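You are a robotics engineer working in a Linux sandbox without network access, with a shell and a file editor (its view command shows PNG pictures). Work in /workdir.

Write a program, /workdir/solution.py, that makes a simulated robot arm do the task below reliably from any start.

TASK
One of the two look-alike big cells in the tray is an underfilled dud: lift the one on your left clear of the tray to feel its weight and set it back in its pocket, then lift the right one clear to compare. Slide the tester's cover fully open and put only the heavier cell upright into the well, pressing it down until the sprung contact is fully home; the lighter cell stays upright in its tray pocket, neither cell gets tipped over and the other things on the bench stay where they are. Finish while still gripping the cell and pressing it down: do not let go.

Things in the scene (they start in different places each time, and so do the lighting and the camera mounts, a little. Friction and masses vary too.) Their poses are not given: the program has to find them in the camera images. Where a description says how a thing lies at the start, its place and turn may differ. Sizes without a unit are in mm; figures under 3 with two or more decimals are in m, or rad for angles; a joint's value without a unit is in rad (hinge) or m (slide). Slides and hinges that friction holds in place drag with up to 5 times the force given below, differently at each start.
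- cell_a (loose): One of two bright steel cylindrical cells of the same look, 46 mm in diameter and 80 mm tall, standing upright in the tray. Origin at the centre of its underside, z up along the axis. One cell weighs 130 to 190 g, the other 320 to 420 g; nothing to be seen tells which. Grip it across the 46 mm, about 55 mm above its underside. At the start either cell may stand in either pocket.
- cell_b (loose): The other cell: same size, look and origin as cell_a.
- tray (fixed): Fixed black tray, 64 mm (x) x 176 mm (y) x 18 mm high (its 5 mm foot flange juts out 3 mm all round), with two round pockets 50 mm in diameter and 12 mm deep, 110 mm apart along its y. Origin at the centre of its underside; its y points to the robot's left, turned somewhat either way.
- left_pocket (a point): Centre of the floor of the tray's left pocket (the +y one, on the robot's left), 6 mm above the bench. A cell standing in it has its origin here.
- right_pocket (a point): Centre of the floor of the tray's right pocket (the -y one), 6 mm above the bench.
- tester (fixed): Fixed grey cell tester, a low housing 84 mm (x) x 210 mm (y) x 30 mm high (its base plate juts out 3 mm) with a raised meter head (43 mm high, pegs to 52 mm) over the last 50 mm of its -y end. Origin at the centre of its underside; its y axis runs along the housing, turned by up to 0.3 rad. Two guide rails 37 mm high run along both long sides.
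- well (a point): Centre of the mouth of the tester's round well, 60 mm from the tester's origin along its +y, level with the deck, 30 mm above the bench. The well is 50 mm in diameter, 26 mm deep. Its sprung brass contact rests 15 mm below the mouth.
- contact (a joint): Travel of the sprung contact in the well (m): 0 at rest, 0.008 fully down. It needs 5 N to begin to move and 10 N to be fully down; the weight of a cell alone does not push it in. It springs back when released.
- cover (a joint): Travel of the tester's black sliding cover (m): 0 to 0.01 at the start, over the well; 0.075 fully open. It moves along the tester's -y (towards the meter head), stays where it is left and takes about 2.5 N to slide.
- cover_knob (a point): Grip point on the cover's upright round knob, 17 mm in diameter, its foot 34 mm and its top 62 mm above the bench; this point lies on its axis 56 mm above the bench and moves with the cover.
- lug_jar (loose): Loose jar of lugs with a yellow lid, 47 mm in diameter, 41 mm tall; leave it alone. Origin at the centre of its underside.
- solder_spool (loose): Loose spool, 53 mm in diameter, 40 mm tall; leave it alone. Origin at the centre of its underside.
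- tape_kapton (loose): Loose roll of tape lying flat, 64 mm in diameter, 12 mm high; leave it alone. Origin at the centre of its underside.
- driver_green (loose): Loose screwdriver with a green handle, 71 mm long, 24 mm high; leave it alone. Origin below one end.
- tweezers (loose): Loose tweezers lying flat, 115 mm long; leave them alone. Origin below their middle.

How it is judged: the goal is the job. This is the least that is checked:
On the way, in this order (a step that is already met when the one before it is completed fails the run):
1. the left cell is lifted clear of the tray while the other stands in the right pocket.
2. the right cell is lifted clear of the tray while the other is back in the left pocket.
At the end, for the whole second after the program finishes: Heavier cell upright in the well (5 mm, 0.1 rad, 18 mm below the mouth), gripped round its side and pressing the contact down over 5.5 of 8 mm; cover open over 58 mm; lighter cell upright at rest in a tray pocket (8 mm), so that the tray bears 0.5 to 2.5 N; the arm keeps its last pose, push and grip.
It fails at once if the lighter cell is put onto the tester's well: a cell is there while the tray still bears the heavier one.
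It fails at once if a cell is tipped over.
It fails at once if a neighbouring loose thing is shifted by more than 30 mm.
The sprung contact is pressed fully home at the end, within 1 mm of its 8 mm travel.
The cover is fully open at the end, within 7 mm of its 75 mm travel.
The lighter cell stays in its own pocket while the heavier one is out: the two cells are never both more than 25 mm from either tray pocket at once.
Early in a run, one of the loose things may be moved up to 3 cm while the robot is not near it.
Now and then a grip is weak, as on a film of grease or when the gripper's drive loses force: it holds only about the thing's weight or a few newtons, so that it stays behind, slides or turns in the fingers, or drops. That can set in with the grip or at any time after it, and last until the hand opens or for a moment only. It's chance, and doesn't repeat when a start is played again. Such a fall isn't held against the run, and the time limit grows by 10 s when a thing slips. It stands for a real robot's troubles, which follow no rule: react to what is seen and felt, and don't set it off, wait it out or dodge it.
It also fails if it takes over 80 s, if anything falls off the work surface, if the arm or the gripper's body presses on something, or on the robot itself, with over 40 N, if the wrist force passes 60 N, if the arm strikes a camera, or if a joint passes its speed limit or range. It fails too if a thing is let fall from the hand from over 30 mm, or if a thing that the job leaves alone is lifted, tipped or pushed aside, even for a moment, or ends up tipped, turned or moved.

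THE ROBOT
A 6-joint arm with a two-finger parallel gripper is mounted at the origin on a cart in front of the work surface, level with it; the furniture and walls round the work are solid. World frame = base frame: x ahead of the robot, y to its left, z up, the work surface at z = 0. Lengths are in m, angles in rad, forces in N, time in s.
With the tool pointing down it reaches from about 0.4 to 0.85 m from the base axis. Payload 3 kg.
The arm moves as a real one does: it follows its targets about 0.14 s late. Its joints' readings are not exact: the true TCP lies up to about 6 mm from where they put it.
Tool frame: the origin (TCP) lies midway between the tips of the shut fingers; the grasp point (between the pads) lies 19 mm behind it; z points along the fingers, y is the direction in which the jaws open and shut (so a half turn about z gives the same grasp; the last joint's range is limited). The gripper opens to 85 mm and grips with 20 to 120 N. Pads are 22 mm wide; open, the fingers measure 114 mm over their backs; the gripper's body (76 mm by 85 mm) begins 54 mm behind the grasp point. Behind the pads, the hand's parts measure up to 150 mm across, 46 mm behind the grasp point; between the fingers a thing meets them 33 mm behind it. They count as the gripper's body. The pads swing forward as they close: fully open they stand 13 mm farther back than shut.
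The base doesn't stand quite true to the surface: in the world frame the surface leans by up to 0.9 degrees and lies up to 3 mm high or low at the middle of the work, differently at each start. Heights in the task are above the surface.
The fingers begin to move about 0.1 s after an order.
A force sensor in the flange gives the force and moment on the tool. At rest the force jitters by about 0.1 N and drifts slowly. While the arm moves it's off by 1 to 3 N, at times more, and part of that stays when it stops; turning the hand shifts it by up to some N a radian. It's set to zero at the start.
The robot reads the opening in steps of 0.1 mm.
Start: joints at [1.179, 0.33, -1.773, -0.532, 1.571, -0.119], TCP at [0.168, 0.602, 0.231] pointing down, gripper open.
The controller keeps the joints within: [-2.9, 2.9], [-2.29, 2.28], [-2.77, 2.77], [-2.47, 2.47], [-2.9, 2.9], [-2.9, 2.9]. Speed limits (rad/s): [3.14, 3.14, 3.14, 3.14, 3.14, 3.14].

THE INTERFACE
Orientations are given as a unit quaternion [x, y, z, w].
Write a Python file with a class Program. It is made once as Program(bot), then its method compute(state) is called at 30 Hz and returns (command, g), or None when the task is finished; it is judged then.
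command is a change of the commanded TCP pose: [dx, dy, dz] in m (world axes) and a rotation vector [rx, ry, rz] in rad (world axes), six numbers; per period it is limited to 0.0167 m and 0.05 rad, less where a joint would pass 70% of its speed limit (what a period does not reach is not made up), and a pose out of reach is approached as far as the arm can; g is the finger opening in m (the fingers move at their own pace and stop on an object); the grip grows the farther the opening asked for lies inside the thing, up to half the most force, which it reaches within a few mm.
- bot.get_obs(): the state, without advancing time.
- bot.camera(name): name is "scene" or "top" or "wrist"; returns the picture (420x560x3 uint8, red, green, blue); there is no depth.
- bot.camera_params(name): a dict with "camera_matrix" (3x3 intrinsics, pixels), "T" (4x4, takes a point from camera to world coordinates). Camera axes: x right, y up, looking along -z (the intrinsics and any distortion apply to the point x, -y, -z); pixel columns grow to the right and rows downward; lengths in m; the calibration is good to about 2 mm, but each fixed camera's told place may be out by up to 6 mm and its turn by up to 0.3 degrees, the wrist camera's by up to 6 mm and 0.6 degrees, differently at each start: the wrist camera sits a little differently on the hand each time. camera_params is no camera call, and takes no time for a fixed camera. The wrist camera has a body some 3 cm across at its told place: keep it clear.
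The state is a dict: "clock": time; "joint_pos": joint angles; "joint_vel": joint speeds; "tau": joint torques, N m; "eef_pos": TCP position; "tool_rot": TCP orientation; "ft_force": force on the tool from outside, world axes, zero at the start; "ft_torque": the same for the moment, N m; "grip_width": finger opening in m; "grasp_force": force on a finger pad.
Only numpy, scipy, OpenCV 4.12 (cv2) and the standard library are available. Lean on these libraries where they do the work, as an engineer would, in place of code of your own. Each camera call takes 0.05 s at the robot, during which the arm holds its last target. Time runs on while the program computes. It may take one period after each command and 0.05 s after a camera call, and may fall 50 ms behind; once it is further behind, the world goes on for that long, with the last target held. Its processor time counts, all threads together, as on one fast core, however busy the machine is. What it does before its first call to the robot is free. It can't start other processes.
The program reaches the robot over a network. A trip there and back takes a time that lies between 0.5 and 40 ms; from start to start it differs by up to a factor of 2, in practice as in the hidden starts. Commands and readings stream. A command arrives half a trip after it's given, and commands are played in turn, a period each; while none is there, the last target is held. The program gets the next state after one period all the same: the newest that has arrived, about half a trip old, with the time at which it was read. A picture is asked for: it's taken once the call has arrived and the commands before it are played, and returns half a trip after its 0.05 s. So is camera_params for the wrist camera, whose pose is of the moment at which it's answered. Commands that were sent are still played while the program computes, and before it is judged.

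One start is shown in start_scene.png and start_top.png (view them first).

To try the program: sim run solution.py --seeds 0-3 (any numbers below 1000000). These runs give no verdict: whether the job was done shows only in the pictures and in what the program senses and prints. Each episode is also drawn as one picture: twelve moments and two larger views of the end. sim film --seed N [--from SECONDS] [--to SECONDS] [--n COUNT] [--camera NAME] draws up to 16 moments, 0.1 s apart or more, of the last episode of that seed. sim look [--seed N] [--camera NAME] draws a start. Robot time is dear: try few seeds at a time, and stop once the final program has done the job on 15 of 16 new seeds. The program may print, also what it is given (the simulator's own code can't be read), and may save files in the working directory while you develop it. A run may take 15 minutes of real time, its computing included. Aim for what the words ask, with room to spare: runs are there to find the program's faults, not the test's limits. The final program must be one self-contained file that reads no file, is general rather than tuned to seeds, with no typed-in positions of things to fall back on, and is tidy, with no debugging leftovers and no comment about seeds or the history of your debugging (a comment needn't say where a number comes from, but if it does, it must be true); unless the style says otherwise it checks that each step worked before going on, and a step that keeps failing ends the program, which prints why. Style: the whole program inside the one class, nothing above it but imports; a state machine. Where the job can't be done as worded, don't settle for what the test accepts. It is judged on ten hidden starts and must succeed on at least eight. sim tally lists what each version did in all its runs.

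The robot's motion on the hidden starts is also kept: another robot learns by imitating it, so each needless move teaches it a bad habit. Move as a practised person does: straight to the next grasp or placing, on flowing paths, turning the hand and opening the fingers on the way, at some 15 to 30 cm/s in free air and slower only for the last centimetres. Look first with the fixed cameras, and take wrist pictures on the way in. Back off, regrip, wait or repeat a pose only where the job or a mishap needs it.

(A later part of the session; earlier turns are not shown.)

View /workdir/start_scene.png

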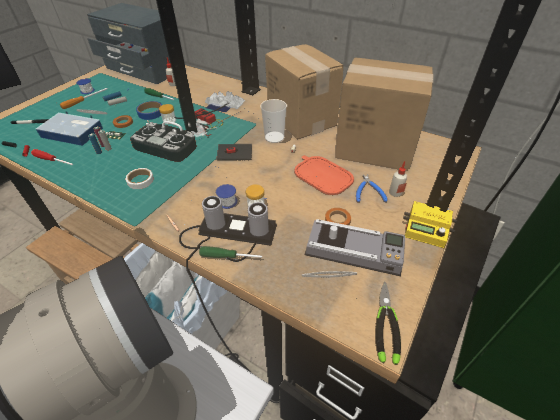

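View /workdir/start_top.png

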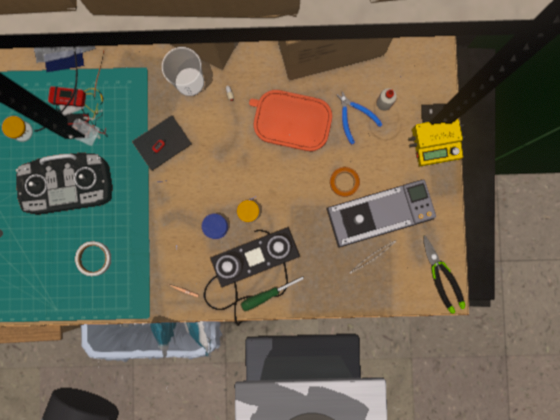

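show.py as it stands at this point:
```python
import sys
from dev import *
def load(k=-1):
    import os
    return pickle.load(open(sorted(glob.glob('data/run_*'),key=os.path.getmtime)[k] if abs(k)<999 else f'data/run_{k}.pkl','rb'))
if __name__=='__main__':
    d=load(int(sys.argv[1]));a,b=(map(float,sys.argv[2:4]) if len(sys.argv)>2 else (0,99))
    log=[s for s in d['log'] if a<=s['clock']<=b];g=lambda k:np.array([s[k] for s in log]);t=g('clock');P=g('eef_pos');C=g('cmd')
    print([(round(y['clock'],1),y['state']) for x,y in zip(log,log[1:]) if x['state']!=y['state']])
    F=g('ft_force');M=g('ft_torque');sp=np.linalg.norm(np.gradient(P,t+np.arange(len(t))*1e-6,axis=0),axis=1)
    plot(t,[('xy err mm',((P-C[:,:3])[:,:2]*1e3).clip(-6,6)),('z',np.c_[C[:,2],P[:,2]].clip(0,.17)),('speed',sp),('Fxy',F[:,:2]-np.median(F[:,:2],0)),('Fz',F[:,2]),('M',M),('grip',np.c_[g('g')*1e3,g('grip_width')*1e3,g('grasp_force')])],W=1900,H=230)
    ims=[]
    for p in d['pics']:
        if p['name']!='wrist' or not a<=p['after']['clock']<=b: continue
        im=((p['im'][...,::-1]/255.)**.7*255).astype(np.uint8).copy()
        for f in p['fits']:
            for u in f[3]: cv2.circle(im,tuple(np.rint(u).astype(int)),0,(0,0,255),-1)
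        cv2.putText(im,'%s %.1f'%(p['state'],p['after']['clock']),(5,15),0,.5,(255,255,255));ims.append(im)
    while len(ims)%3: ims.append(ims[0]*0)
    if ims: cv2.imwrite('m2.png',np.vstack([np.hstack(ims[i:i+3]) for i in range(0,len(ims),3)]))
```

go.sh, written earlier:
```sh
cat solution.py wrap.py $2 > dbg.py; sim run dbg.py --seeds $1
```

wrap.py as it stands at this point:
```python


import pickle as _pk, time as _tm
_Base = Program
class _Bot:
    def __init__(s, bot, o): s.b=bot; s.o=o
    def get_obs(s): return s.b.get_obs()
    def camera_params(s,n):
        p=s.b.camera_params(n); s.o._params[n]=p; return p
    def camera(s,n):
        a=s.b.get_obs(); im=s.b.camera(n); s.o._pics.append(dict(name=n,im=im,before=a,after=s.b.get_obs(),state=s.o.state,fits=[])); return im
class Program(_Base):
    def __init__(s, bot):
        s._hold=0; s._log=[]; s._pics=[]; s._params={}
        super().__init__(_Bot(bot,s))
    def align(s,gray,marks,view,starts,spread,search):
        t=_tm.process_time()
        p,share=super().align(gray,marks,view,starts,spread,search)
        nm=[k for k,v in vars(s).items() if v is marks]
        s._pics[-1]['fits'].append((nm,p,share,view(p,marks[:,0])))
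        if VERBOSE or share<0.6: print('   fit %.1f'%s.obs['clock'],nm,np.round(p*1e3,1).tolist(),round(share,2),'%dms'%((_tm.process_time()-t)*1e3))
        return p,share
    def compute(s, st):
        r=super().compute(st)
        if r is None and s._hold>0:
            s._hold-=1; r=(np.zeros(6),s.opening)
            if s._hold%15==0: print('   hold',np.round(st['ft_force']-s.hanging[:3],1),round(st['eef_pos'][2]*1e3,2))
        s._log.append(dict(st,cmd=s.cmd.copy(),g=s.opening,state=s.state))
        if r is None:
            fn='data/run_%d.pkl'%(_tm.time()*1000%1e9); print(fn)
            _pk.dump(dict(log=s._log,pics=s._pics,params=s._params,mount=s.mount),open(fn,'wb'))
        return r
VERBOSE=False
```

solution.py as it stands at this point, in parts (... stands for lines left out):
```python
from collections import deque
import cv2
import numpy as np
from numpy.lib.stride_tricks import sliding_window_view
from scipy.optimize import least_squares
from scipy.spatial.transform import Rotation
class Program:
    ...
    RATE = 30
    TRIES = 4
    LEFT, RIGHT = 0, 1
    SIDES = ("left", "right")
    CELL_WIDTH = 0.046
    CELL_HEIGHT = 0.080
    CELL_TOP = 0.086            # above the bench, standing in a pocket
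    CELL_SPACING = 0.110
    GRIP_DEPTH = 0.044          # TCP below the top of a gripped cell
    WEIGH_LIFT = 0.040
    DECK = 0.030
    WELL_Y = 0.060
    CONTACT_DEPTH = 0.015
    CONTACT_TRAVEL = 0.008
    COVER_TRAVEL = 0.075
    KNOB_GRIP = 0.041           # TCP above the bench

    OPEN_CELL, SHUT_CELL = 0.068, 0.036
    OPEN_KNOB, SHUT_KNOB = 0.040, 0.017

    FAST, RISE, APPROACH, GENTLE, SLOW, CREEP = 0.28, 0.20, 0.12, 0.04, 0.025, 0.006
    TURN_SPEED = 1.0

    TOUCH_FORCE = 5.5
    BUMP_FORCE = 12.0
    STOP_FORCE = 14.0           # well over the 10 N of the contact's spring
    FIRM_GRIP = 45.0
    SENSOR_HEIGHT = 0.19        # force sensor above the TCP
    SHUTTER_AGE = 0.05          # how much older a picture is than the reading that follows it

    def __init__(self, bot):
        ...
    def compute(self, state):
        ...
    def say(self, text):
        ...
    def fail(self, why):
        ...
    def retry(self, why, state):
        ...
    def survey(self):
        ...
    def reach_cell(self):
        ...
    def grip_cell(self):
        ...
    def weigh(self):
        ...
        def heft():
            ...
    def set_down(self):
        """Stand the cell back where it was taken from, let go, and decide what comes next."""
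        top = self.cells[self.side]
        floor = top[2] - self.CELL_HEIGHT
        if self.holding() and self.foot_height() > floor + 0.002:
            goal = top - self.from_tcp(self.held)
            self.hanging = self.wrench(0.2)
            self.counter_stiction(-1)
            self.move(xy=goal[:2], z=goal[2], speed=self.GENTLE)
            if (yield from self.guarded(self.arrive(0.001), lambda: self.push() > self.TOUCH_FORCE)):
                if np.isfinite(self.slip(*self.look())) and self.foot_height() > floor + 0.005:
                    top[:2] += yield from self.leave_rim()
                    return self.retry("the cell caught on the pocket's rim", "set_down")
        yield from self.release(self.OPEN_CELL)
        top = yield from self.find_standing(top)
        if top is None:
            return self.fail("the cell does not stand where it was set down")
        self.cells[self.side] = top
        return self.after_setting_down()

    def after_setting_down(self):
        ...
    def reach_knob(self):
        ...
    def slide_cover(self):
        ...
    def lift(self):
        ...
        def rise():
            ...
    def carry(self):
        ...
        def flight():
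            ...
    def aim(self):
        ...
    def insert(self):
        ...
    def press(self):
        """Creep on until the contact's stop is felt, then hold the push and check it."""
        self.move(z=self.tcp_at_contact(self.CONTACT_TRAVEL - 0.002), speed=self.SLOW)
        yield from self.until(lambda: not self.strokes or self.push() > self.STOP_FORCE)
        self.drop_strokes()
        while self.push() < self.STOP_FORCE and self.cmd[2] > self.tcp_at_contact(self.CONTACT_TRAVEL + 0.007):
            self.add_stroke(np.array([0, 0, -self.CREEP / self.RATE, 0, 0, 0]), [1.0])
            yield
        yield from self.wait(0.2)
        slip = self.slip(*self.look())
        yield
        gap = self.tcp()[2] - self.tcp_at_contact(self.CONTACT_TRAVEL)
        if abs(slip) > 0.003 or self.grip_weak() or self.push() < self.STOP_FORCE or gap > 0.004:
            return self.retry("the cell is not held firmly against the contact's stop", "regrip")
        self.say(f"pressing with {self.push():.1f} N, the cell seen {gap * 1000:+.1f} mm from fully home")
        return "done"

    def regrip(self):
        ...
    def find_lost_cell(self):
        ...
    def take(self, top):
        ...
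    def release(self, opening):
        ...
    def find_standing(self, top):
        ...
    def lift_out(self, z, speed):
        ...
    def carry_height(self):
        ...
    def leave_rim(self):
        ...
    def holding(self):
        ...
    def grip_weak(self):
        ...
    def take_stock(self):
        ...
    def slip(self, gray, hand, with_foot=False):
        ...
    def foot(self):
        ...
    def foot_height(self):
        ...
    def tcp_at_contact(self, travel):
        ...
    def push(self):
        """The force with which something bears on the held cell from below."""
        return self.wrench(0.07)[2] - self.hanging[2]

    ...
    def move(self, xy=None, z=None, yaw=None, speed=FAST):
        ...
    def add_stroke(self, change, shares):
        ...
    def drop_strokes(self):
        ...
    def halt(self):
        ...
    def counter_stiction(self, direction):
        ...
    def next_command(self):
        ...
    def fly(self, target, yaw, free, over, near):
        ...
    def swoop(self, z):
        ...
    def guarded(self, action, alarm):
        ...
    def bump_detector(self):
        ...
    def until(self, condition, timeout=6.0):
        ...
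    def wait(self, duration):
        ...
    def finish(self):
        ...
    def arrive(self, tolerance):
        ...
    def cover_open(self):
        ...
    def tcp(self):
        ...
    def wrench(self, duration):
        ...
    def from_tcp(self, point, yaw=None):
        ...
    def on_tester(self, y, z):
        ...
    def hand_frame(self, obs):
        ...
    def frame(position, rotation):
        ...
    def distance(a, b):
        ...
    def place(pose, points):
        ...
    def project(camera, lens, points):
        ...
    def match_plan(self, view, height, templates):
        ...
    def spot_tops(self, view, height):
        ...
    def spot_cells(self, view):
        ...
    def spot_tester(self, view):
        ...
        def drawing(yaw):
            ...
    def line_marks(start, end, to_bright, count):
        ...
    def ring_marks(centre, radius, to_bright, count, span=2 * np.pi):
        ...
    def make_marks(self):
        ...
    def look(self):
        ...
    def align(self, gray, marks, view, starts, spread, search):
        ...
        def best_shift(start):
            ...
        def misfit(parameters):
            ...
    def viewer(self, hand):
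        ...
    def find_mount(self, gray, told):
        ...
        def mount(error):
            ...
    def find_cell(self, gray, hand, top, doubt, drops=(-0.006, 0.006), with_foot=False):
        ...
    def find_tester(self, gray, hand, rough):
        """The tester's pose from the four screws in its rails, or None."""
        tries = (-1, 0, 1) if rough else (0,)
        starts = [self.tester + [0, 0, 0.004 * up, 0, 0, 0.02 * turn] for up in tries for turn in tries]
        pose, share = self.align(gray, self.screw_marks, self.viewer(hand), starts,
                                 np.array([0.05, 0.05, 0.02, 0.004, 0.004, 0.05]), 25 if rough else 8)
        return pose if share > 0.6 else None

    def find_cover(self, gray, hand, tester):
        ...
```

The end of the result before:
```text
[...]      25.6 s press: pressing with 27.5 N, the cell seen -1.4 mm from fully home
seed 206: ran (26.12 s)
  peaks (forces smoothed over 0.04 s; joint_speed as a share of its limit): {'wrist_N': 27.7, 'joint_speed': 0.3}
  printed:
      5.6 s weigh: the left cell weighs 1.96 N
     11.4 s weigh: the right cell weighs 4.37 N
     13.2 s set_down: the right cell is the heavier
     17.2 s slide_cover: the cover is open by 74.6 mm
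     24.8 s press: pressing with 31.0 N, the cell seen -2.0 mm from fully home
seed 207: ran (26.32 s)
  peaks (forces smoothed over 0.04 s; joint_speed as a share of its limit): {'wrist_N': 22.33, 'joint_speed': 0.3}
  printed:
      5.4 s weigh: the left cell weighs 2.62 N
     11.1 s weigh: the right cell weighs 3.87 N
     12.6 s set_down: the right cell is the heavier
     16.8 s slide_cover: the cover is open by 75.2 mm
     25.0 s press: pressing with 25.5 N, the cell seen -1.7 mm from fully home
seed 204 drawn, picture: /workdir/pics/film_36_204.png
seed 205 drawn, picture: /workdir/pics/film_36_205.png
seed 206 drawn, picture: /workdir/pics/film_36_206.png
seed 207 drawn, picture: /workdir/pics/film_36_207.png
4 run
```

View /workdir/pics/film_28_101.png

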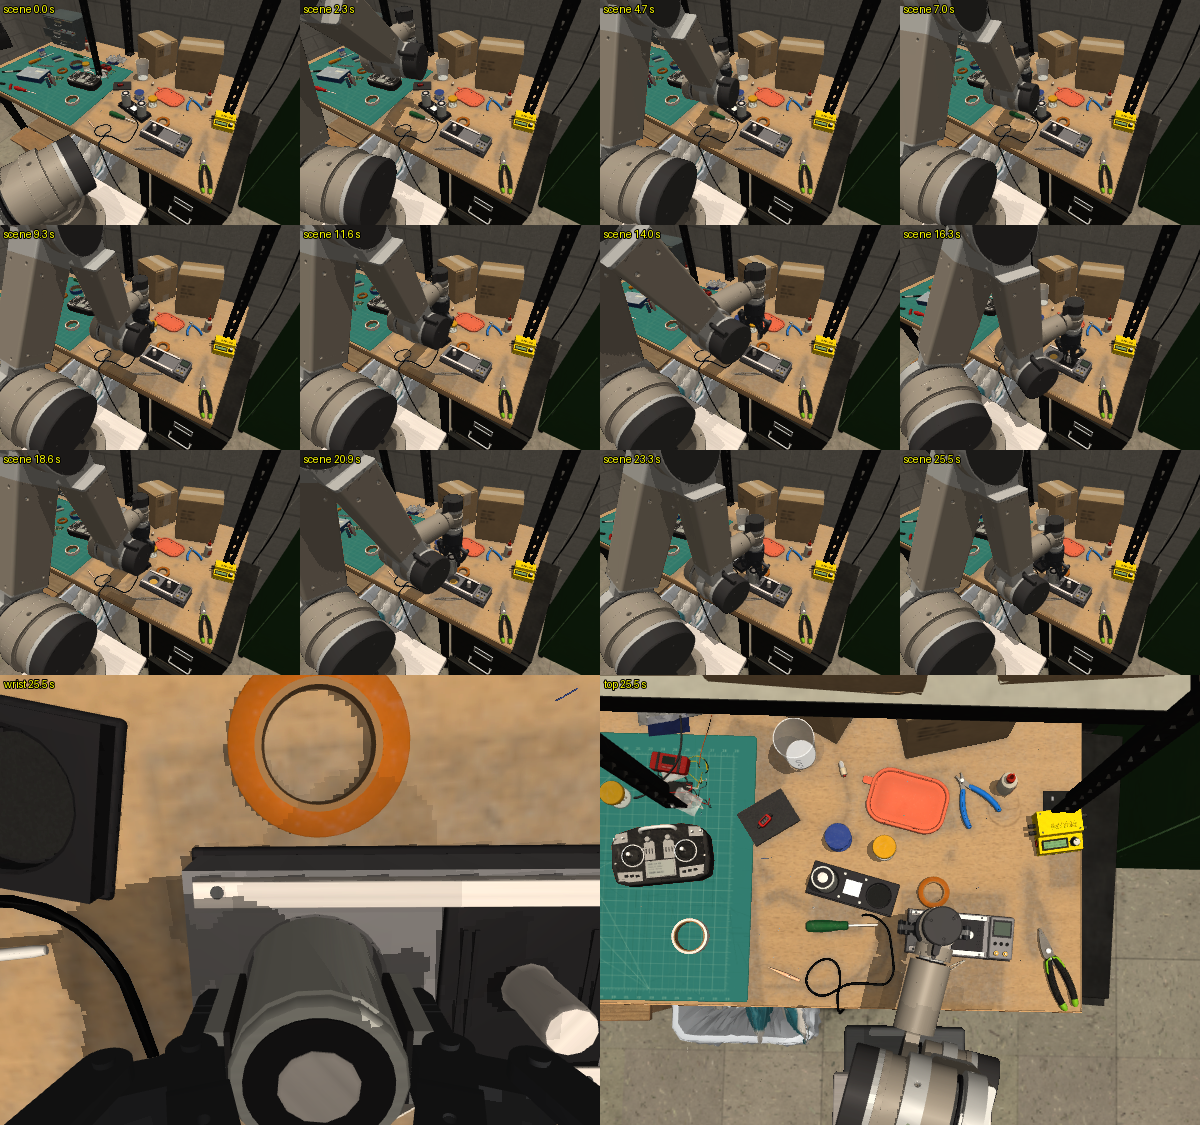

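```bash
cd /workdir; sim film --seed 203 --from 11.2 --to 15.4 --n 16 --camera wrist; sed -i 's/VERBOSE=False/VERBOSE=True/' wrap.py; bash go.sh 201; python3 show.py -1 19 30
```

View /workdir/pics/part_4_203.png

View /workdir/m2.png

```text
picture: /workdir/pics/part_4_203.png
seed 201: ran (27.27 s, 0.08 s of it while the program computed)
  peaks (forces smoothed over 0.04 s; joint_speed as a share of its limit): {'wrist_N': 23.3, 'joint_speed': 0.2}
  printed:
       fit 0.0 ['pad_marks'] [2.2, 1.2, -1.2, 2.3, 0.3, -7.6] 0.85 35ms
       fit 2.6 ['cell_marks'] [534.7, 231.4, 78.3, 0.0, 0.1, -0.0] 1.0 20ms
       fit 3.9 ['cell_marks'] [535.5, 231.9, 79.1, -0.1, 0.8, -0.0] 0.84 20ms
       fit 5.4 ['cell_marks'] [535.0, 231.8, 118.3, -0.2, 0.8, -0.0] 0.83 10ms
      5.4 s weigh: the left cell weighs 4.14 N
       fit 6.9 ['cell_marks'] [534.8, 231.0, 79.0, -0.0, 0.6, -0.0] 0.84 16ms
       fit 8.4 ['cell_marks'] [541.2, 123.0, 76.9, 0.0, 0.2, -0.0] 1.0 25ms
       fit 9.5 ['cell_marks'] [541.8, 122.5, 78.3, 0.1, 0.4, -0.0] 0.83 17ms
       fit 11.0 ['cell_marks'] [541.2, 123.3, 117.6, 0.1, 0.6, -0.0] 0.81 9ms
     11.0 s weigh: the right cell weighs 1.66 N
       fit 12.8 ['cell_marks'] [540.8, 123.2, 78.3, 0.1, 0.6, -0.0] 0.84 19ms
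     12.8 s set_down: the left cell is the heavier
       fit 14.7 ['screw_marks'] [523.3, -173.2, -10.0, -42.9, -1.6, -246.5] 0.75 18ms
       fit 14.7 ['cover_marks'] [2.6, 1.8] 1.0 20ms
       fit 17.2 ['cover_marks'] [74.6, -1.0] 1.0 21ms
     17.2 s slide_cover: the cover is open by 74.6 mm
       fit 19.8 ['cell_marks'] [534.6, 230.5, 78.5, -0.0, 0.2, -0.0] 1.0 27ms
       fit 20.9 ['cell_marks'] [535.1, 231.1, 79.0, -0.1, 0.5, 0.0] 0.84 19ms
       fit 21.6 [] [534.7, 231.0, 101.2, -0.4, 7.5, 0.0] 0.87 9ms
       fit 23.6 ['cell_marks'] [539.3, -111.5, 172.1, 0.1, 0.4, -0.0] 0.84 13ms
       fit 23.6 ['screw_marks'] [523.6, -173.3, -10.3, -42.8, -1.8, -246.6] 0.75 11ms
       fit 25.9 ['cell_marks'] [539.3, -114.0, 77.2, 0.2, 0.6, -0.0] 0.84 6ms
     26.0 s press: pressing with 26.3 N, the cell seen +3.0 mm from fully home
    data/run_223322933.pkl
seed 201 drawn, picture: /workdir/pics/film_37_201.png
1 run
[(19.8, 'grip_cell'), (20.9, 'lift'), (21.6, 'carry'), (23.6, 'aim'), (24.0, 'insert'), (25.2, 'press'), (26.0, 'done')]
```

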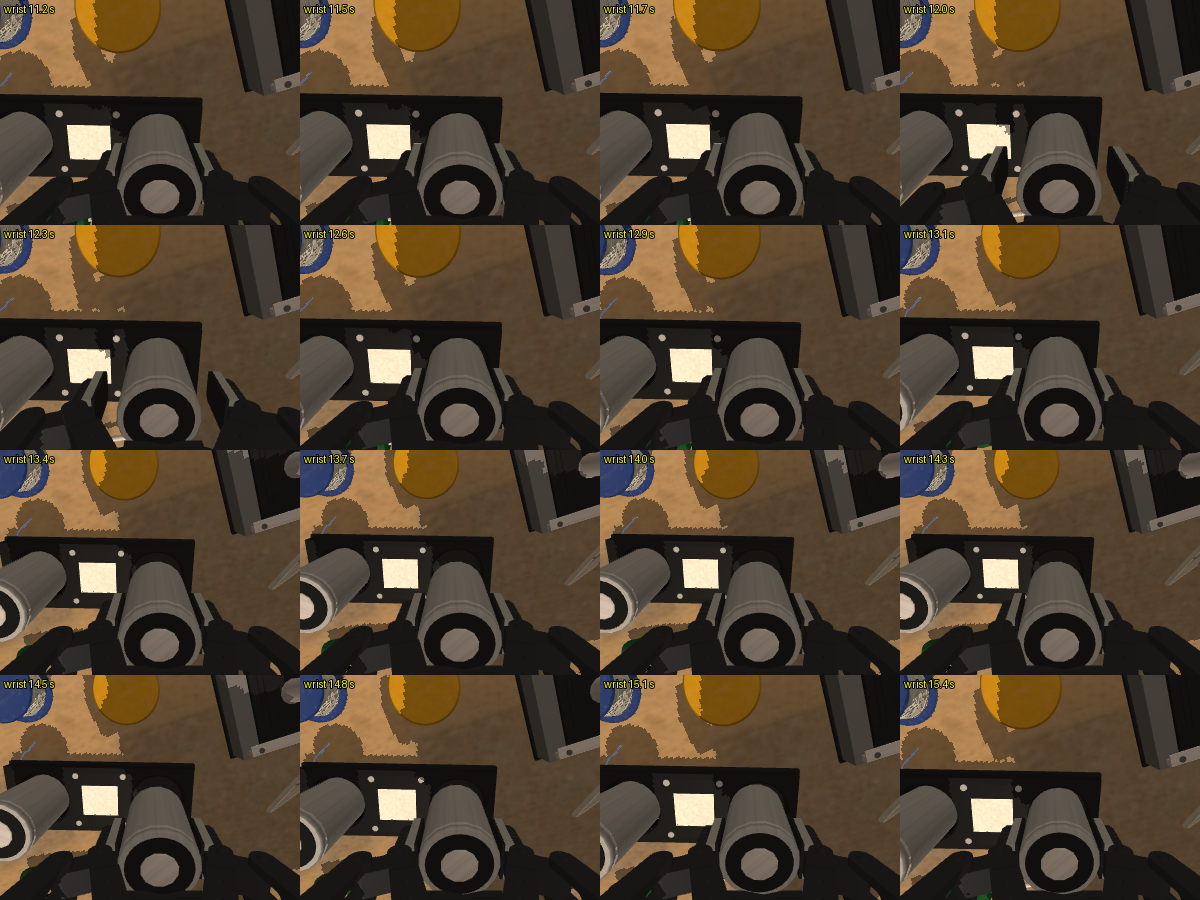

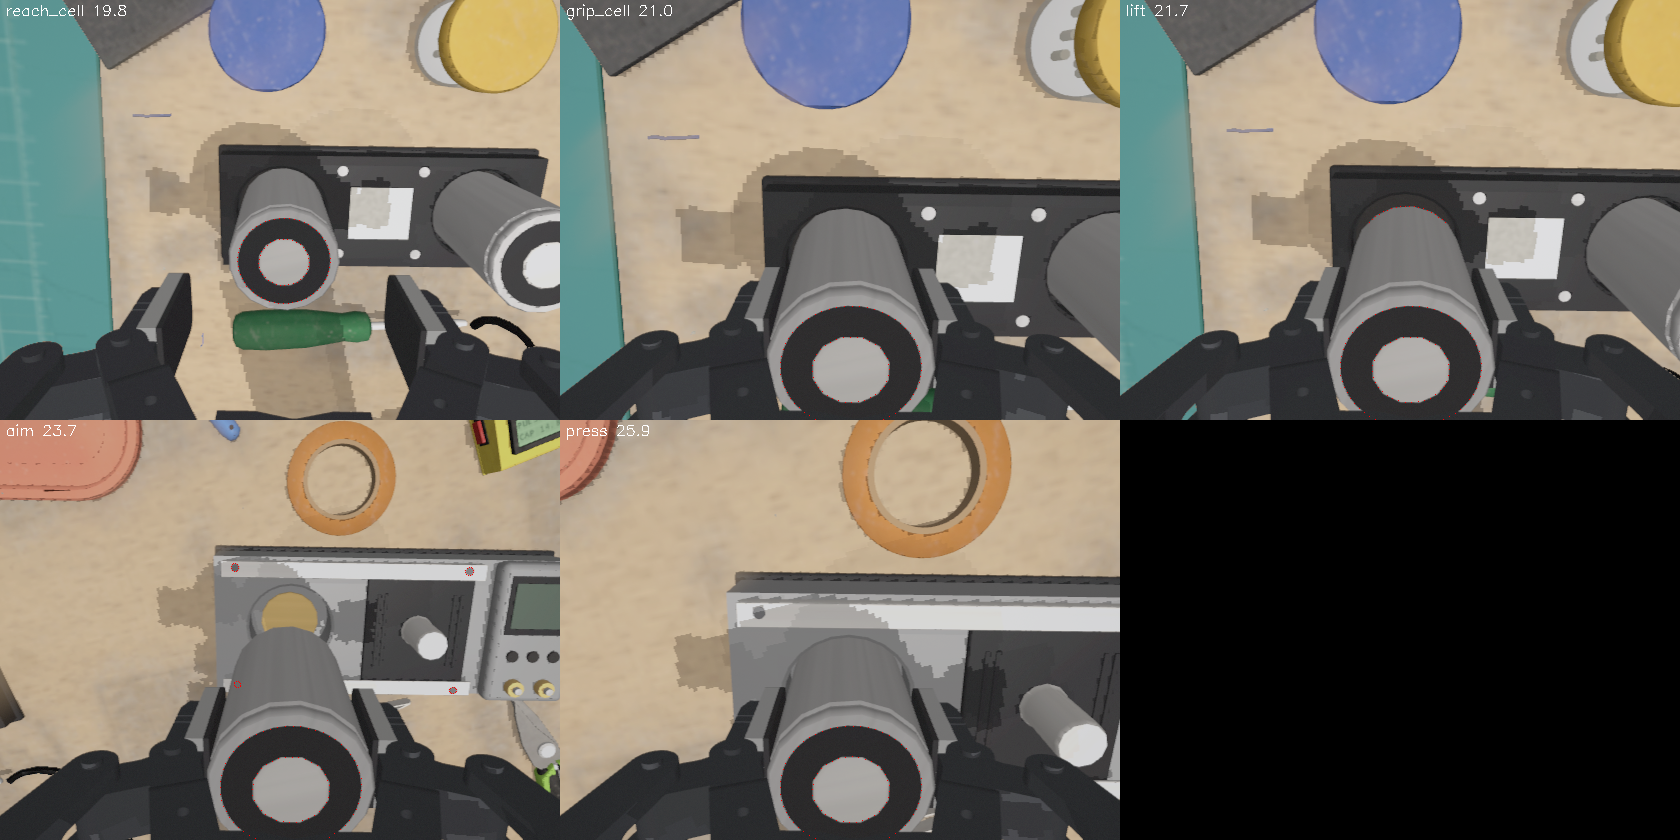

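```bash
cd /workdir; cat > t16.py <<'E'
from show import *
from solution import Program
import os
p=Program(None);out=[]
G=lambda im:cv2.GaussianBlur(cv2.cvtColor(im,cv2.COLOR_RGB2GRAY).astype(np.float32),(0,0),.6)
for f in sorted(glob.glob('data/run_*'),key=os.path.getmtime)[5:]:
    d=pickle.load(open(f,'rb'));p.lens=d['params']['wrist']['camera_matrix'];p.mount=d['mount']
    if d['log'][-1]['state']!='done': continue
    fin=d['pics'][-1]['fits'][-1][1];row=[]
    for sp in (.004,.002,.001,.0005):
        T=None
        for x in d['pics']:
            for ft in x['fits']:
                if ft[0]==['screw_marks']:
                    p.bot=type('B',(),dict(camera=lambda s,n:x['im'],get_obs=lambda s,it=iter([x['before'],x['after']]):next(it)))();g,H=p.look()
                    if T is None: T=ft[1]*[1,1,1,0,0,1]
                    T,sh=p.align(g,p.screw_marks,p.viewer(H),[T*[1,1,1,0,0,1]],np.array([.05,.05,.02,sp,sp,.05]),8);row.append(sh)
        row=row[:-2][:3*[.004,.002,.001,.0005].index(sp)]+[min(row[-2:]),T[3]*1e3,(fin[2]-.08-p.place(T,np.array([0,.06,.007]))[2])*1e3]
    out.append(row);print(np.round(row,2))
o=np.array(out);print(o.mean(0).round(2),o.std(0).round(2),o.min(0).round(2),sep='\n')
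E
python3 t16.py
```

```text
[ 0.75 -0.35 -1.85  0.71 -0.11 -2.08  0.69 -0.03 -2.06  0.67 -0.01 -2.07]
[ 0.71  0.93 -0.29  0.75  0.22 -0.3   0.71  0.06 -0.3   0.73  0.02 -0.24]
[ 0.75 -0.54 -1.45  0.75 -0.18 -1.52  0.75 -0.04 -1.58  0.75 -0.01 -1.6 ]
[ 0.75 -0.33 -0.3   0.73 -0.09 -0.32  0.75 -0.02 -0.37  0.75 -0.01 -0.36]
[ 0.77 -0.39 -2.03  0.77 -0.13 -2.12  0.73 -0.03 -2.06  0.77 -0.01 -2.13]
[ 0.73 -1.25 -0.89  0.71 -0.39 -1.02  0.71 -0.1  -1.03  0.71 -0.02 -1.08]
[ 0.75 -0.38 -1.38  0.73 -0.12 -1.45  0.71 -0.03 -1.43  0.73 -0.01 -1.46]
[ 0.75 -0.08 -1.14  0.75 -0.01 -1.18  0.75 -0.01 -1.13  0.75 -0.   -1.17]
[ 0.75 -0.03 -0.58  0.73 -0.02 -0.57  0.73 -0.   -0.55  0.73 -0.   -0.56]
[ 0.75 -0.27 -1.1   0.74 -0.09 -1.17  0.72 -0.02 -1.17  0.73 -0.01 -1.19]
[0.02 0.54 0.6  0.02 0.15 0.65 0.02 0.04 0.63 0.03 0.01 0.66]
[ 0.71 -1.25 -2.03  0.71 -0.39 -2.12  0.69 -0.1  -2.06  0.67 -0.02 -2.13]
```

```bash
cd /workdir; python3 - <<'E'
s=open('solution.py').read()
def rep(a,b):
    global s
    assert s.count(a)==1,a
    s=s.replace(a,b)
rep("[0.05, 0.05, 0.02, 0.004, 0.004, 0.05]","[0.05, 0.05, 0.02, 0.001, 0.001, 0.05]")
rep('''            self.move(xy=goal[:2], z=goal[2], speed=self.GENTLE)
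''','''            # Slowly all the way: a cell that slides in the fingers meets the floor early.
            self.move(xy=goal[:2], z=goal[2], speed=self.SLOW)
''')
rep('''        yield from self.until(lambda: not self.strokes or self.push() > self.STOP_FORCE)
''','''        yield from self.until(lambda: not self.strokes or self.push() > self.SPRING_FORCE)
''')
rep('"""Creep on until the contact\'s stop is felt, then hold the push and check it."""','"""Go down to the spring, creep on until its stop is felt, then hold the push and check it."""')
rep("    TOUCH_FORCE = 5.5\n","    SPRING_FORCE = 3.5          # safely under the 5 N at which the contact begins to move\n    TOUCH_FORCE = 5.5\n")
rep("return self.wrench(0.07)[2] - self.hanging[2]","return self.obs[\"ft_force\"][2] - self.hanging[2]")
open('solution.py','w').write(s)
E
cat > f4.py <<'E'

_W=Program
class Program(_W):
    _a=_b=0
    def set_down(s):
        if s.LEFT in s.weights and not s._a: s._a=1; s.held[2]-=.008; print('   inject: floor 8 mm early')
        return (yield from super().set_down())
    def press(s):
        if not s._b: s._b=1; s.tester[2]-=.003; print('   inject: stop 3 mm early')
        return (yield from super().press())
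E
sed -i 's/VERBOSE=True/VERBOSE=False/' wrap.py; bash go.sh 203 f4.py; python3 show.py -1
```

View /workdir/m.png

```text
seed 203: ran (27.51 s, 0.06 s of it while the program computed)
  peaks (forces smoothed over 0.04 s; joint_speed as a share of its limit): {'wrist_N': 33.37, 'joint_speed': 0.35}
  printed:
      5.7 s weigh: the left cell weighs 3.88 N
       inject: floor 8 mm early
     12.0 s weigh: the right cell weighs 2.25 N
     14.1 s set_down: the left cell is the heavier
     18.0 s slide_cover: the cover is open by 74.9 mm
       inject: stop 3 mm early
     26.2 s press: pressing with 26.3 N, the cell seen +1.6 mm from fully home
    data/run_223423810.pkl
seed 203 drawn, picture: /workdir/pics/film_38_203.png
1 run
[(2.8, 'grip_cell'), (4.2, 'weigh'), (5.7, 'set_down'), (7.9, 'reach_cell'), (9.3, 'grip_cell'), (10.5, 'weigh'), (12.0, 'set_down'), (14.1, 'reach_knob'), (15.6, 'slide_cover'), (18.0, 'reach_cell'), (20.1, 'grip_cell'), (21.2, 'lift'), (21.9, 'carry'), (23.6, 'aim'), (23.9, 'insert'), (25.1, 'press'), (26.2, 'done')]
```

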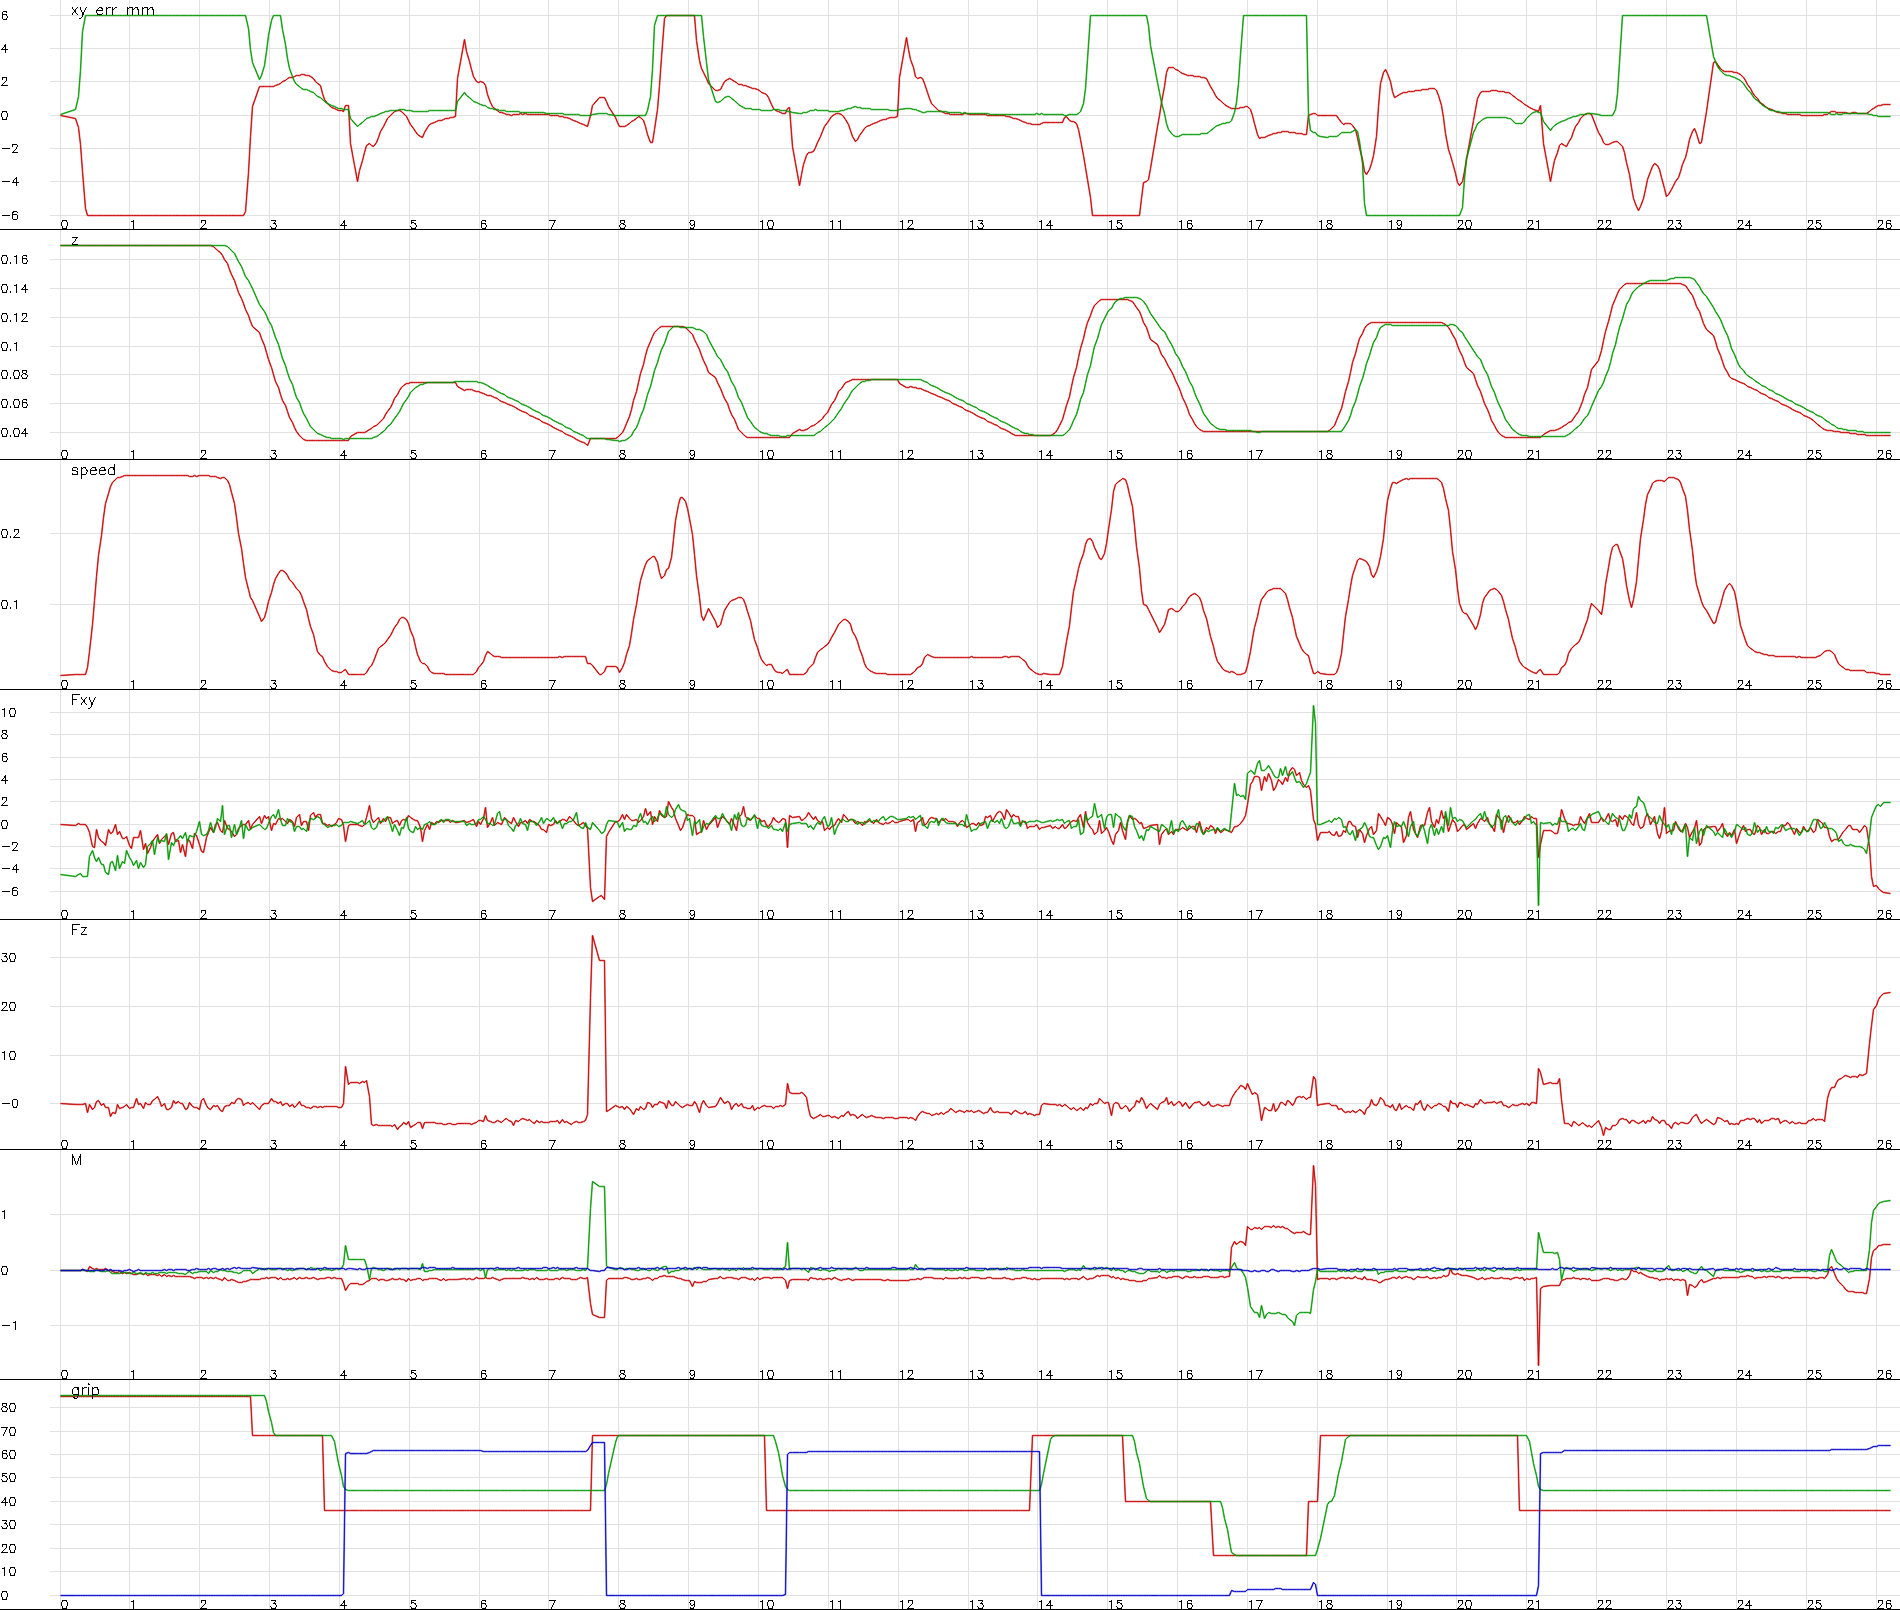

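```bash
cd /workdir; md5sum solution.py; sim run solution.py --seeds 300-303 | grep -v drawn;  sim run solution.py --seeds 304-307 | grep -v drawn
```

```text
16e9740f1ae62e0ca4b9b641a90ff32f  solution.py
seed 300: ran (27.69 s, 0.09 s of it while the program computed)
  peaks (forces smoothed over 0.04 s; joint_speed as a share of its limit): {'wrist_N': 23.26, 'joint_speed': 0.45}
  printed:
      5.8 s weigh: the left cell weighs 2.15 N
     11.9 s weigh: the right cell weighs 4.06 N
     14.2 s set_down: the right cell is the heavier
     18.5 s slide_cover: the cover is open by 74.2 mm
     26.4 s press: pressing with 25.4 N, the cell seen -2.1 mm from fully home
seed 301: ran (26.58 s)
  peaks (forces smoothed over 0.04 s; joint_speed as a share of its limit): {'wrist_N': 22.82, 'joint_speed': 0.35}
  printed:
      5.5 s weigh: the left cell weighs 2.52 N
     11.8 s weigh: the right cell weighs 4.32 N
     13.9 s set_down: the right cell is the heavier
     17.7 s slide_cover: the cover is open by 75.2 mm
     25.3 s press: pressing with 26.2 N, the cell seen -0.5 mm from fully home
seed 302: ran (28.67 s)
  peaks (forces smoothed over 0.04 s; joint_speed as a share of its limit): {'wrist_N': 21.94, 'joint_speed': 0.23}
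  printed:
      5.4 s weigh: the left cell weighs 4.59 N
     11.6 s weigh: the right cell weighs 2.33 N
     13.7 s set_down: the left cell is the heavier
     17.9 s slide_cover: the cover is open by 74.9 mm
     27.4 s press: pressing with 25.5 N, the cell seen -1.6 mm from fully home
seed 303: ran (27.0 s)
  peaks (forces smoothed over 0.04 s; joint_speed as a share of its limit): {'wrist_N': 24.03, 'joint_speed': 0.29}
  printed:
      5.6 s weigh: the left cell weighs 2.61 N
     12.1 s weigh: the right cell weighs 4.33 N
     14.3 s set_down: the right cell is the heavier
     18.2 s slide_cover: the cover is open by 74.4 mm
     25.7 s press: pressing with 27.6 N, the cell seen -1.3 mm from fully home
4 run
seed 304: ran (28.32 s)
  peaks (forces smoothed over 0.04 s; joint_speed as a share of its limit): {'wrist_N': 22.56, 'joint_speed': 0.24}
  printed:
      5.2 s weigh: the left cell weighs 3.67 N
     11.3 s weigh: the right cell weighs 2.12 N
     13.3 s set_down: the left cell is the heavier
     17.7 s slide_cover: the cover is open by 74.8 mm
     27.0 s press: pressing with 25.8 N, the cell seen -0.3 mm from fully home
seed 305: ran (27.51 s, 0.07 s of it while the program computed)
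  peaks (forces smoothed over 0.04 s; joint_speed as a share of its limit): {'wrist_N': 22.56, 'joint_speed': 0.25}
  printed:
      5.4 s weigh: the left cell weighs 1.64 N
     11.6 s weigh: the right cell weighs 3.77 N
     13.6 s set_down: the right cell is the heavier
     18.0 s slide_cover: the cover is open by 75.0 mm
     26.2 s press: pressing with 26.0 N, the cell seen -0.9 mm from fully home
seed 306: ran (27.13 s)
  peaks (forces smoothed over 0.04 s; joint_speed as a share of its limit): {'wrist_N': 17.12, 'joint_speed': 0.26}
  printed:
      5.4 s weigh: the left cell weighs 2.41 N
     11.6 s weigh: the right cell weighs 3.91 N
     13.7 s set_down: the right cell is the heavier
     17.9 s slide_cover: the cover is open by 74.6 mm
     25.8 s press: pressing with 18.9 N, the cell seen -0.9 mm from fully home
seed 307: ran (35.58 s)
  peaks (forces smoothed over 0.04 s; joint_speed as a share of its limit): {'wrist_N': 19.53, 'joint_speed': 0.28}
  printed:
      5.3 s weigh: the left cell slipped while it was weighed
      9.5 s weigh: the left cell weighs 2.30 N
     15.7 s weigh: the right cell weighs 4.07 N
     17.8 s set_down: the right cell is the heavier
     22.0 s slide_cover: the cover is open by 74.7 mm
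     30.8 s press: the cell is not held firmly against the contact's stop
     34.3 s press: pressing with 21.6 N, the cell seen -1.3 mm from fully home
4 run
```

```bash
cd /workdir; sim run solution.py --seeds 308-311 | grep -v drawn;  sim run solution.py --seeds 312-315 | grep -v drawn; python3 - <<'E'
import cv2,glob,numpy as np
o=[]
for s in range(300,316):
    im=cv2.imread(glob.glob(f'pics/film_*_{s}.png')[0]);a=cv2.resize(im[675:,:600],(240,180));b=cv2.resize(im[800:1020,760:1060],(245,180))
    o.append(cv2.putText(np.hstack([a,b]),str(s),(5,175),0,.6,(0,255,255),2))
cv2.imwrite('m.png',np.vstack([np.hstack(o[i:i+4]) for i in range(0,16,4)]))
E
```

View /workdir/m.png

```text
seed 308: ran (28.47 s)
  peaks (forces smoothed over 0.04 s; joint_speed as a share of its limit): {'wrist_N': 21.81, 'joint_speed': 0.25}
  printed:
      5.3 s weigh: the left cell weighs 4.29 N
     11.8 s weigh: the right cell weighs 1.59 N
     14.0 s set_down: the left cell is the heavier
     18.1 s slide_cover: the cover is open by 74.9 mm
     27.2 s press: pressing with 25.2 N, the cell seen -1.4 mm from fully home
seed 309: ran (29.4 s, 0.06 s of it while the program computed)
  peaks (forces smoothed over 0.04 s; joint_speed as a share of its limit): {'wrist_N': 25.16, 'joint_speed': 0.23}
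  printed:
      5.5 s weigh: the left cell weighs 4.02 N
     10.5 s weigh: the right cell slipped while it was weighed
     13.0 s weigh: the right cell weighs 1.68 N
     15.1 s set_down: the left cell is the heavier
     19.1 s slide_cover: the cover is open by 75.2 mm
     28.1 s press: pressing with 24.4 N, the cell seen +0.7 mm from fully home
seed 310: ran (28.59 s)
  peaks (forces smoothed over 0.04 s; joint_speed as a share of its limit): {'wrist_N': 28.55, 'joint_speed': 0.28}
  printed:
      5.4 s weigh: the left cell weighs 4.43 N
     11.8 s weigh: the right cell weighs 2.13 N
     14.1 s set_down: the left cell is the heavier
     18.3 s slide_cover: the cover is open by 74.3 mm
     27.3 s press: pressing with 27.2 N, the cell seen -2.0 mm from fully home
seed 311: ran (30.85 s, 0.06 s of it while the program computed)
  peaks (forces smoothed over 0.04 s; joint_speed as a share of its limit): {'wrist_N': 24.6, 'joint_speed': 0.27}
  printed:
      5.6 s weigh: the left cell weighs 4.58 N
     11.8 s weigh: the right cell weighs 1.98 N
     13.8 s set_down: the left cell is the heavier
     17.9 s slide_cover: the cover is open by 75.0 mm
     21.7 s lift: the cell slipped as it was lifted
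     23.1 s lift: the cell slipped as it was lifted
     29.5 s press: pressing with 25.7 N, the cell seen -1.8 mm from fully home
4 run
seed 312: ran (28.17 s, 0.05 s of it while the program computed)
  peaks (forces smoothed over 0.04 s; joint_speed as a share of its limit): {'wrist_N': 23.04, 'joint_speed': 0.33}
  printed:
      5.7 s weigh: the left cell weighs 2.56 N
     12.2 s weigh: the right cell weighs 3.43 N
     14.3 s set_down: the right cell is the heavier
     18.6 s slide_cover: the cover is open by 74.8 mm
     26.9 s press: pressing with 26.0 N, the cell seen -3.1 mm from fully home
seed 313: ran (26.76 s, 0.1 s of it while the program computed)
  peaks (forces smoothed over 0.04 s; joint_speed as a share of its limit): {'wrist_N': 28.46, 'joint_speed': 0.33}
  printed:
      5.4 s weigh: the left cell weighs 2.37 N
     11.6 s weigh: the right cell weighs 3.57 N
     13.7 s set_down: the right cell is the heavier
     17.6 s slide_cover: the cover is open by 74.7 mm
     25.4 s press: pressing with 31.2 N, the cell seen -2.8 mm from fully home
seed 314: ran (27.13 s, 0.08 s of it while the program computed)
  peaks (forces smoothed over 0.04 s; joint_speed as a share of its limit): {'wrist_N': 26.67, 'joint_speed': 0.37}
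  printed:
      5.5 s weigh: the left cell weighs 2.10 N
     11.7 s weigh: the right cell weighs 4.28 N
     13.8 s set_down: the right cell is the heavier
     17.9 s slide_cover: the cover is open by 75.2 mm
     25.8 s press: pressing with 28.7 N, the cell seen -2.3 mm from fully home
seed 315: ran (28.07 s)
  peaks (forces smoothed over 0.04 s; joint_speed as a share of its limit): {'wrist_N': 26.48, 'joint_speed': 0.46}
  printed:
      5.6 s weigh: the left cell weighs 4.78 N
     11.8 s weigh: the right cell weighs 2.07 N
     13.9 s set_down: the left cell is the heavier
     18.3 s slide_cover: the cover is open by 74.5 mm
     26.8 s press: pressing with 16.8 N, the cell seen -0.2 mm from fully home
4 run
```

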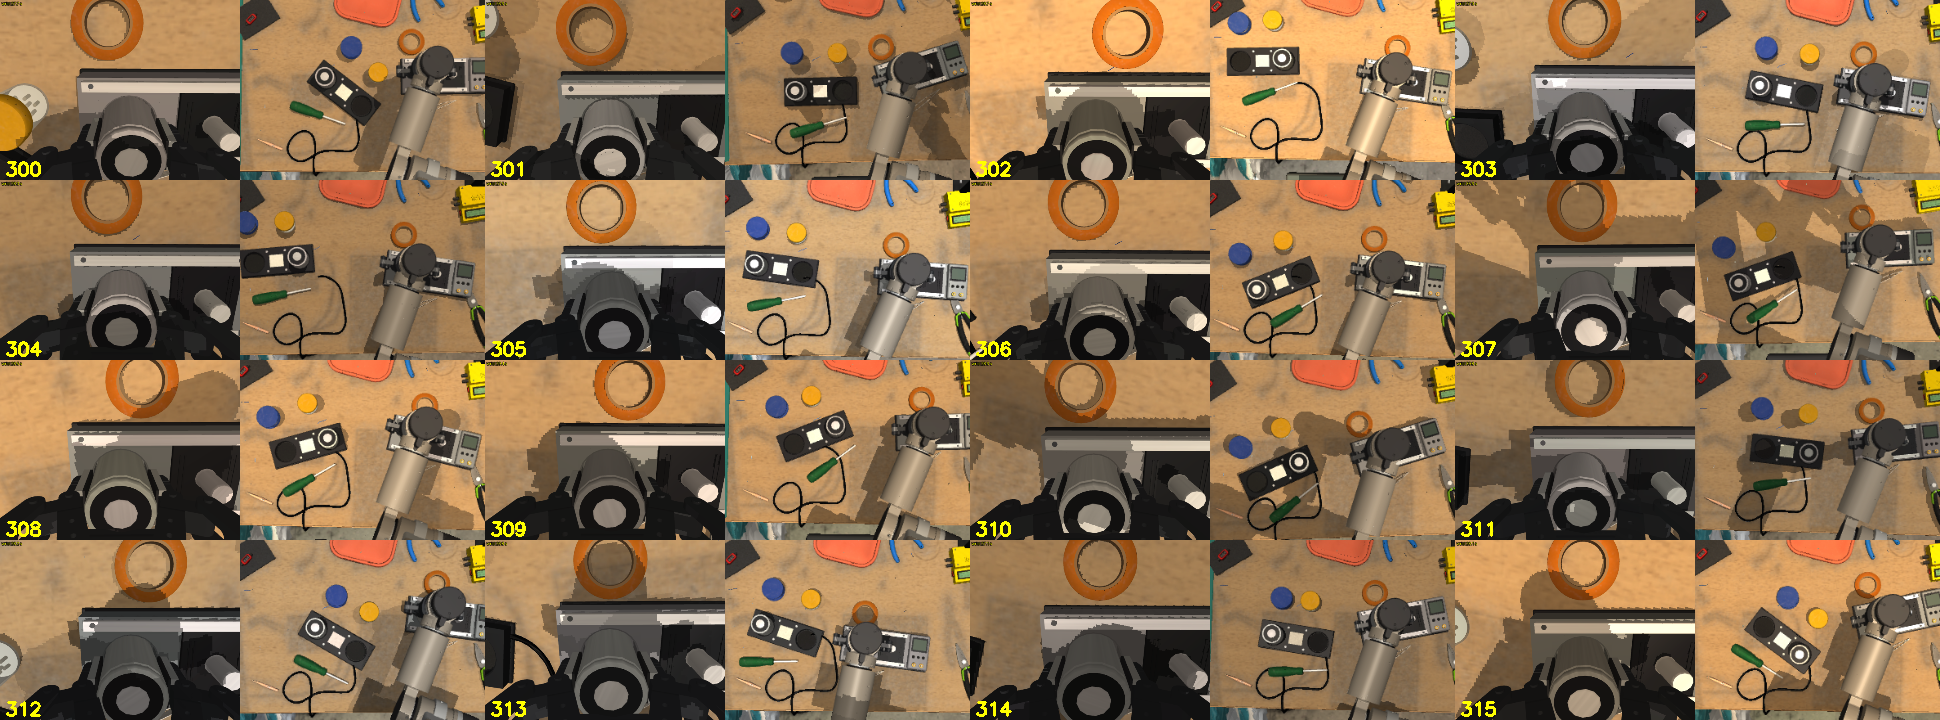

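```bash
cd /workdir; md5sum solution.py; sim tally | tail -30; head -22 solution.py
```

```text
16e9740f1ae62e0ca4b9b641a90ff32f  solution.py
versions 1-6: 10 runs
version 7, dbg.py: 6 runs, on seeds 5-10; peak wrist force 30 N, highest fall 0 mm, largest shift of a thing to be left alone 0 mm
version 8, dbg.py: 1 runs, on seeds 11; peak wrist force 45 N, highest fall 0 mm, largest shift of a thing to be left alone 0 mm
version 9, dbg.py: 3 runs, on seeds 12-14; peak wrist force 70 N, highest fall 51 mm, largest shift of a thing to be left alone 0 mm
version 10, dbg.py: 1 runs, on seeds 11; peak wrist force 44 N, highest fall 0 mm, largest shift of a thing to be left alone 0 mm
version 11, dbg.py: 1 runs, on seeds 13; peak wrist force 51 N, highest fall 0 mm, largest shift of a thing to be left alone 5 mm
version 12, dbg.py: 1 runs, on seeds 16; peak wrist force 58 N, highest fall 0 mm, largest shift of a thing to be left alone 0 mm
version 13, dbg.py: 1 runs, on seeds 17; peak wrist force 25 N, highest fall 19 mm, largest shift of a thing to be left alone 0 mm
version 14, solution.py: 4 runs, on seeds 100-103; peak wrist force 31 N, highest fall 0 mm, largest shift of a thing to be left alone 0 mm
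version 15, solution.py: 8 runs, on seeds 200-207; peak wrist force 61 N, highest fall 0 mm, largest shift of a thing to be left alone 0 mm
version 16, dbg.py: 1 runs, on seeds 201; peak wrist force 23 N, highest fall 0 mm, largest shift of a thing to be left alone 0 mm
version 17, dbg.py: 1 runs, on seeds 203; peak wrist force 33 N, highest fall 0 mm, largest shift of a thing to be left alone 0 mm
version 18, solution.py as it stands: 16 runs, on seeds 300-315; peak wrist force 29 N, highest fall 0 mm, largest shift of a thing to be left alone 0 mm
from collections import deque

import cv2
import numpy as np
from numpy.lib.stride_tricks import sliding_window_view
from scipy.optimize import least_squares
from scipy.spatial.transform import Rotation


class Program:
    """Weighs two cells, opens the tester's cover and presses the heavier cell into the well.

    A state machine: each state is a generator that yields once per control period and returns
    the name of the next state. Without mishaps the states run

        survey, twice (reach_cell, grip_cell, weigh, set_down), reach_knob, slide_cover,
        reach_cell, grip_cell, lift, carry, aim, insert, press, done

    and regrip and find_lost_cell mend slips. Poses are [x, y, z, rx, ry, rz]; the hand's rz is
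    its yaw and its rx, ry its lean from pointing straight down. Units are m, rad, N and s.
    """
```

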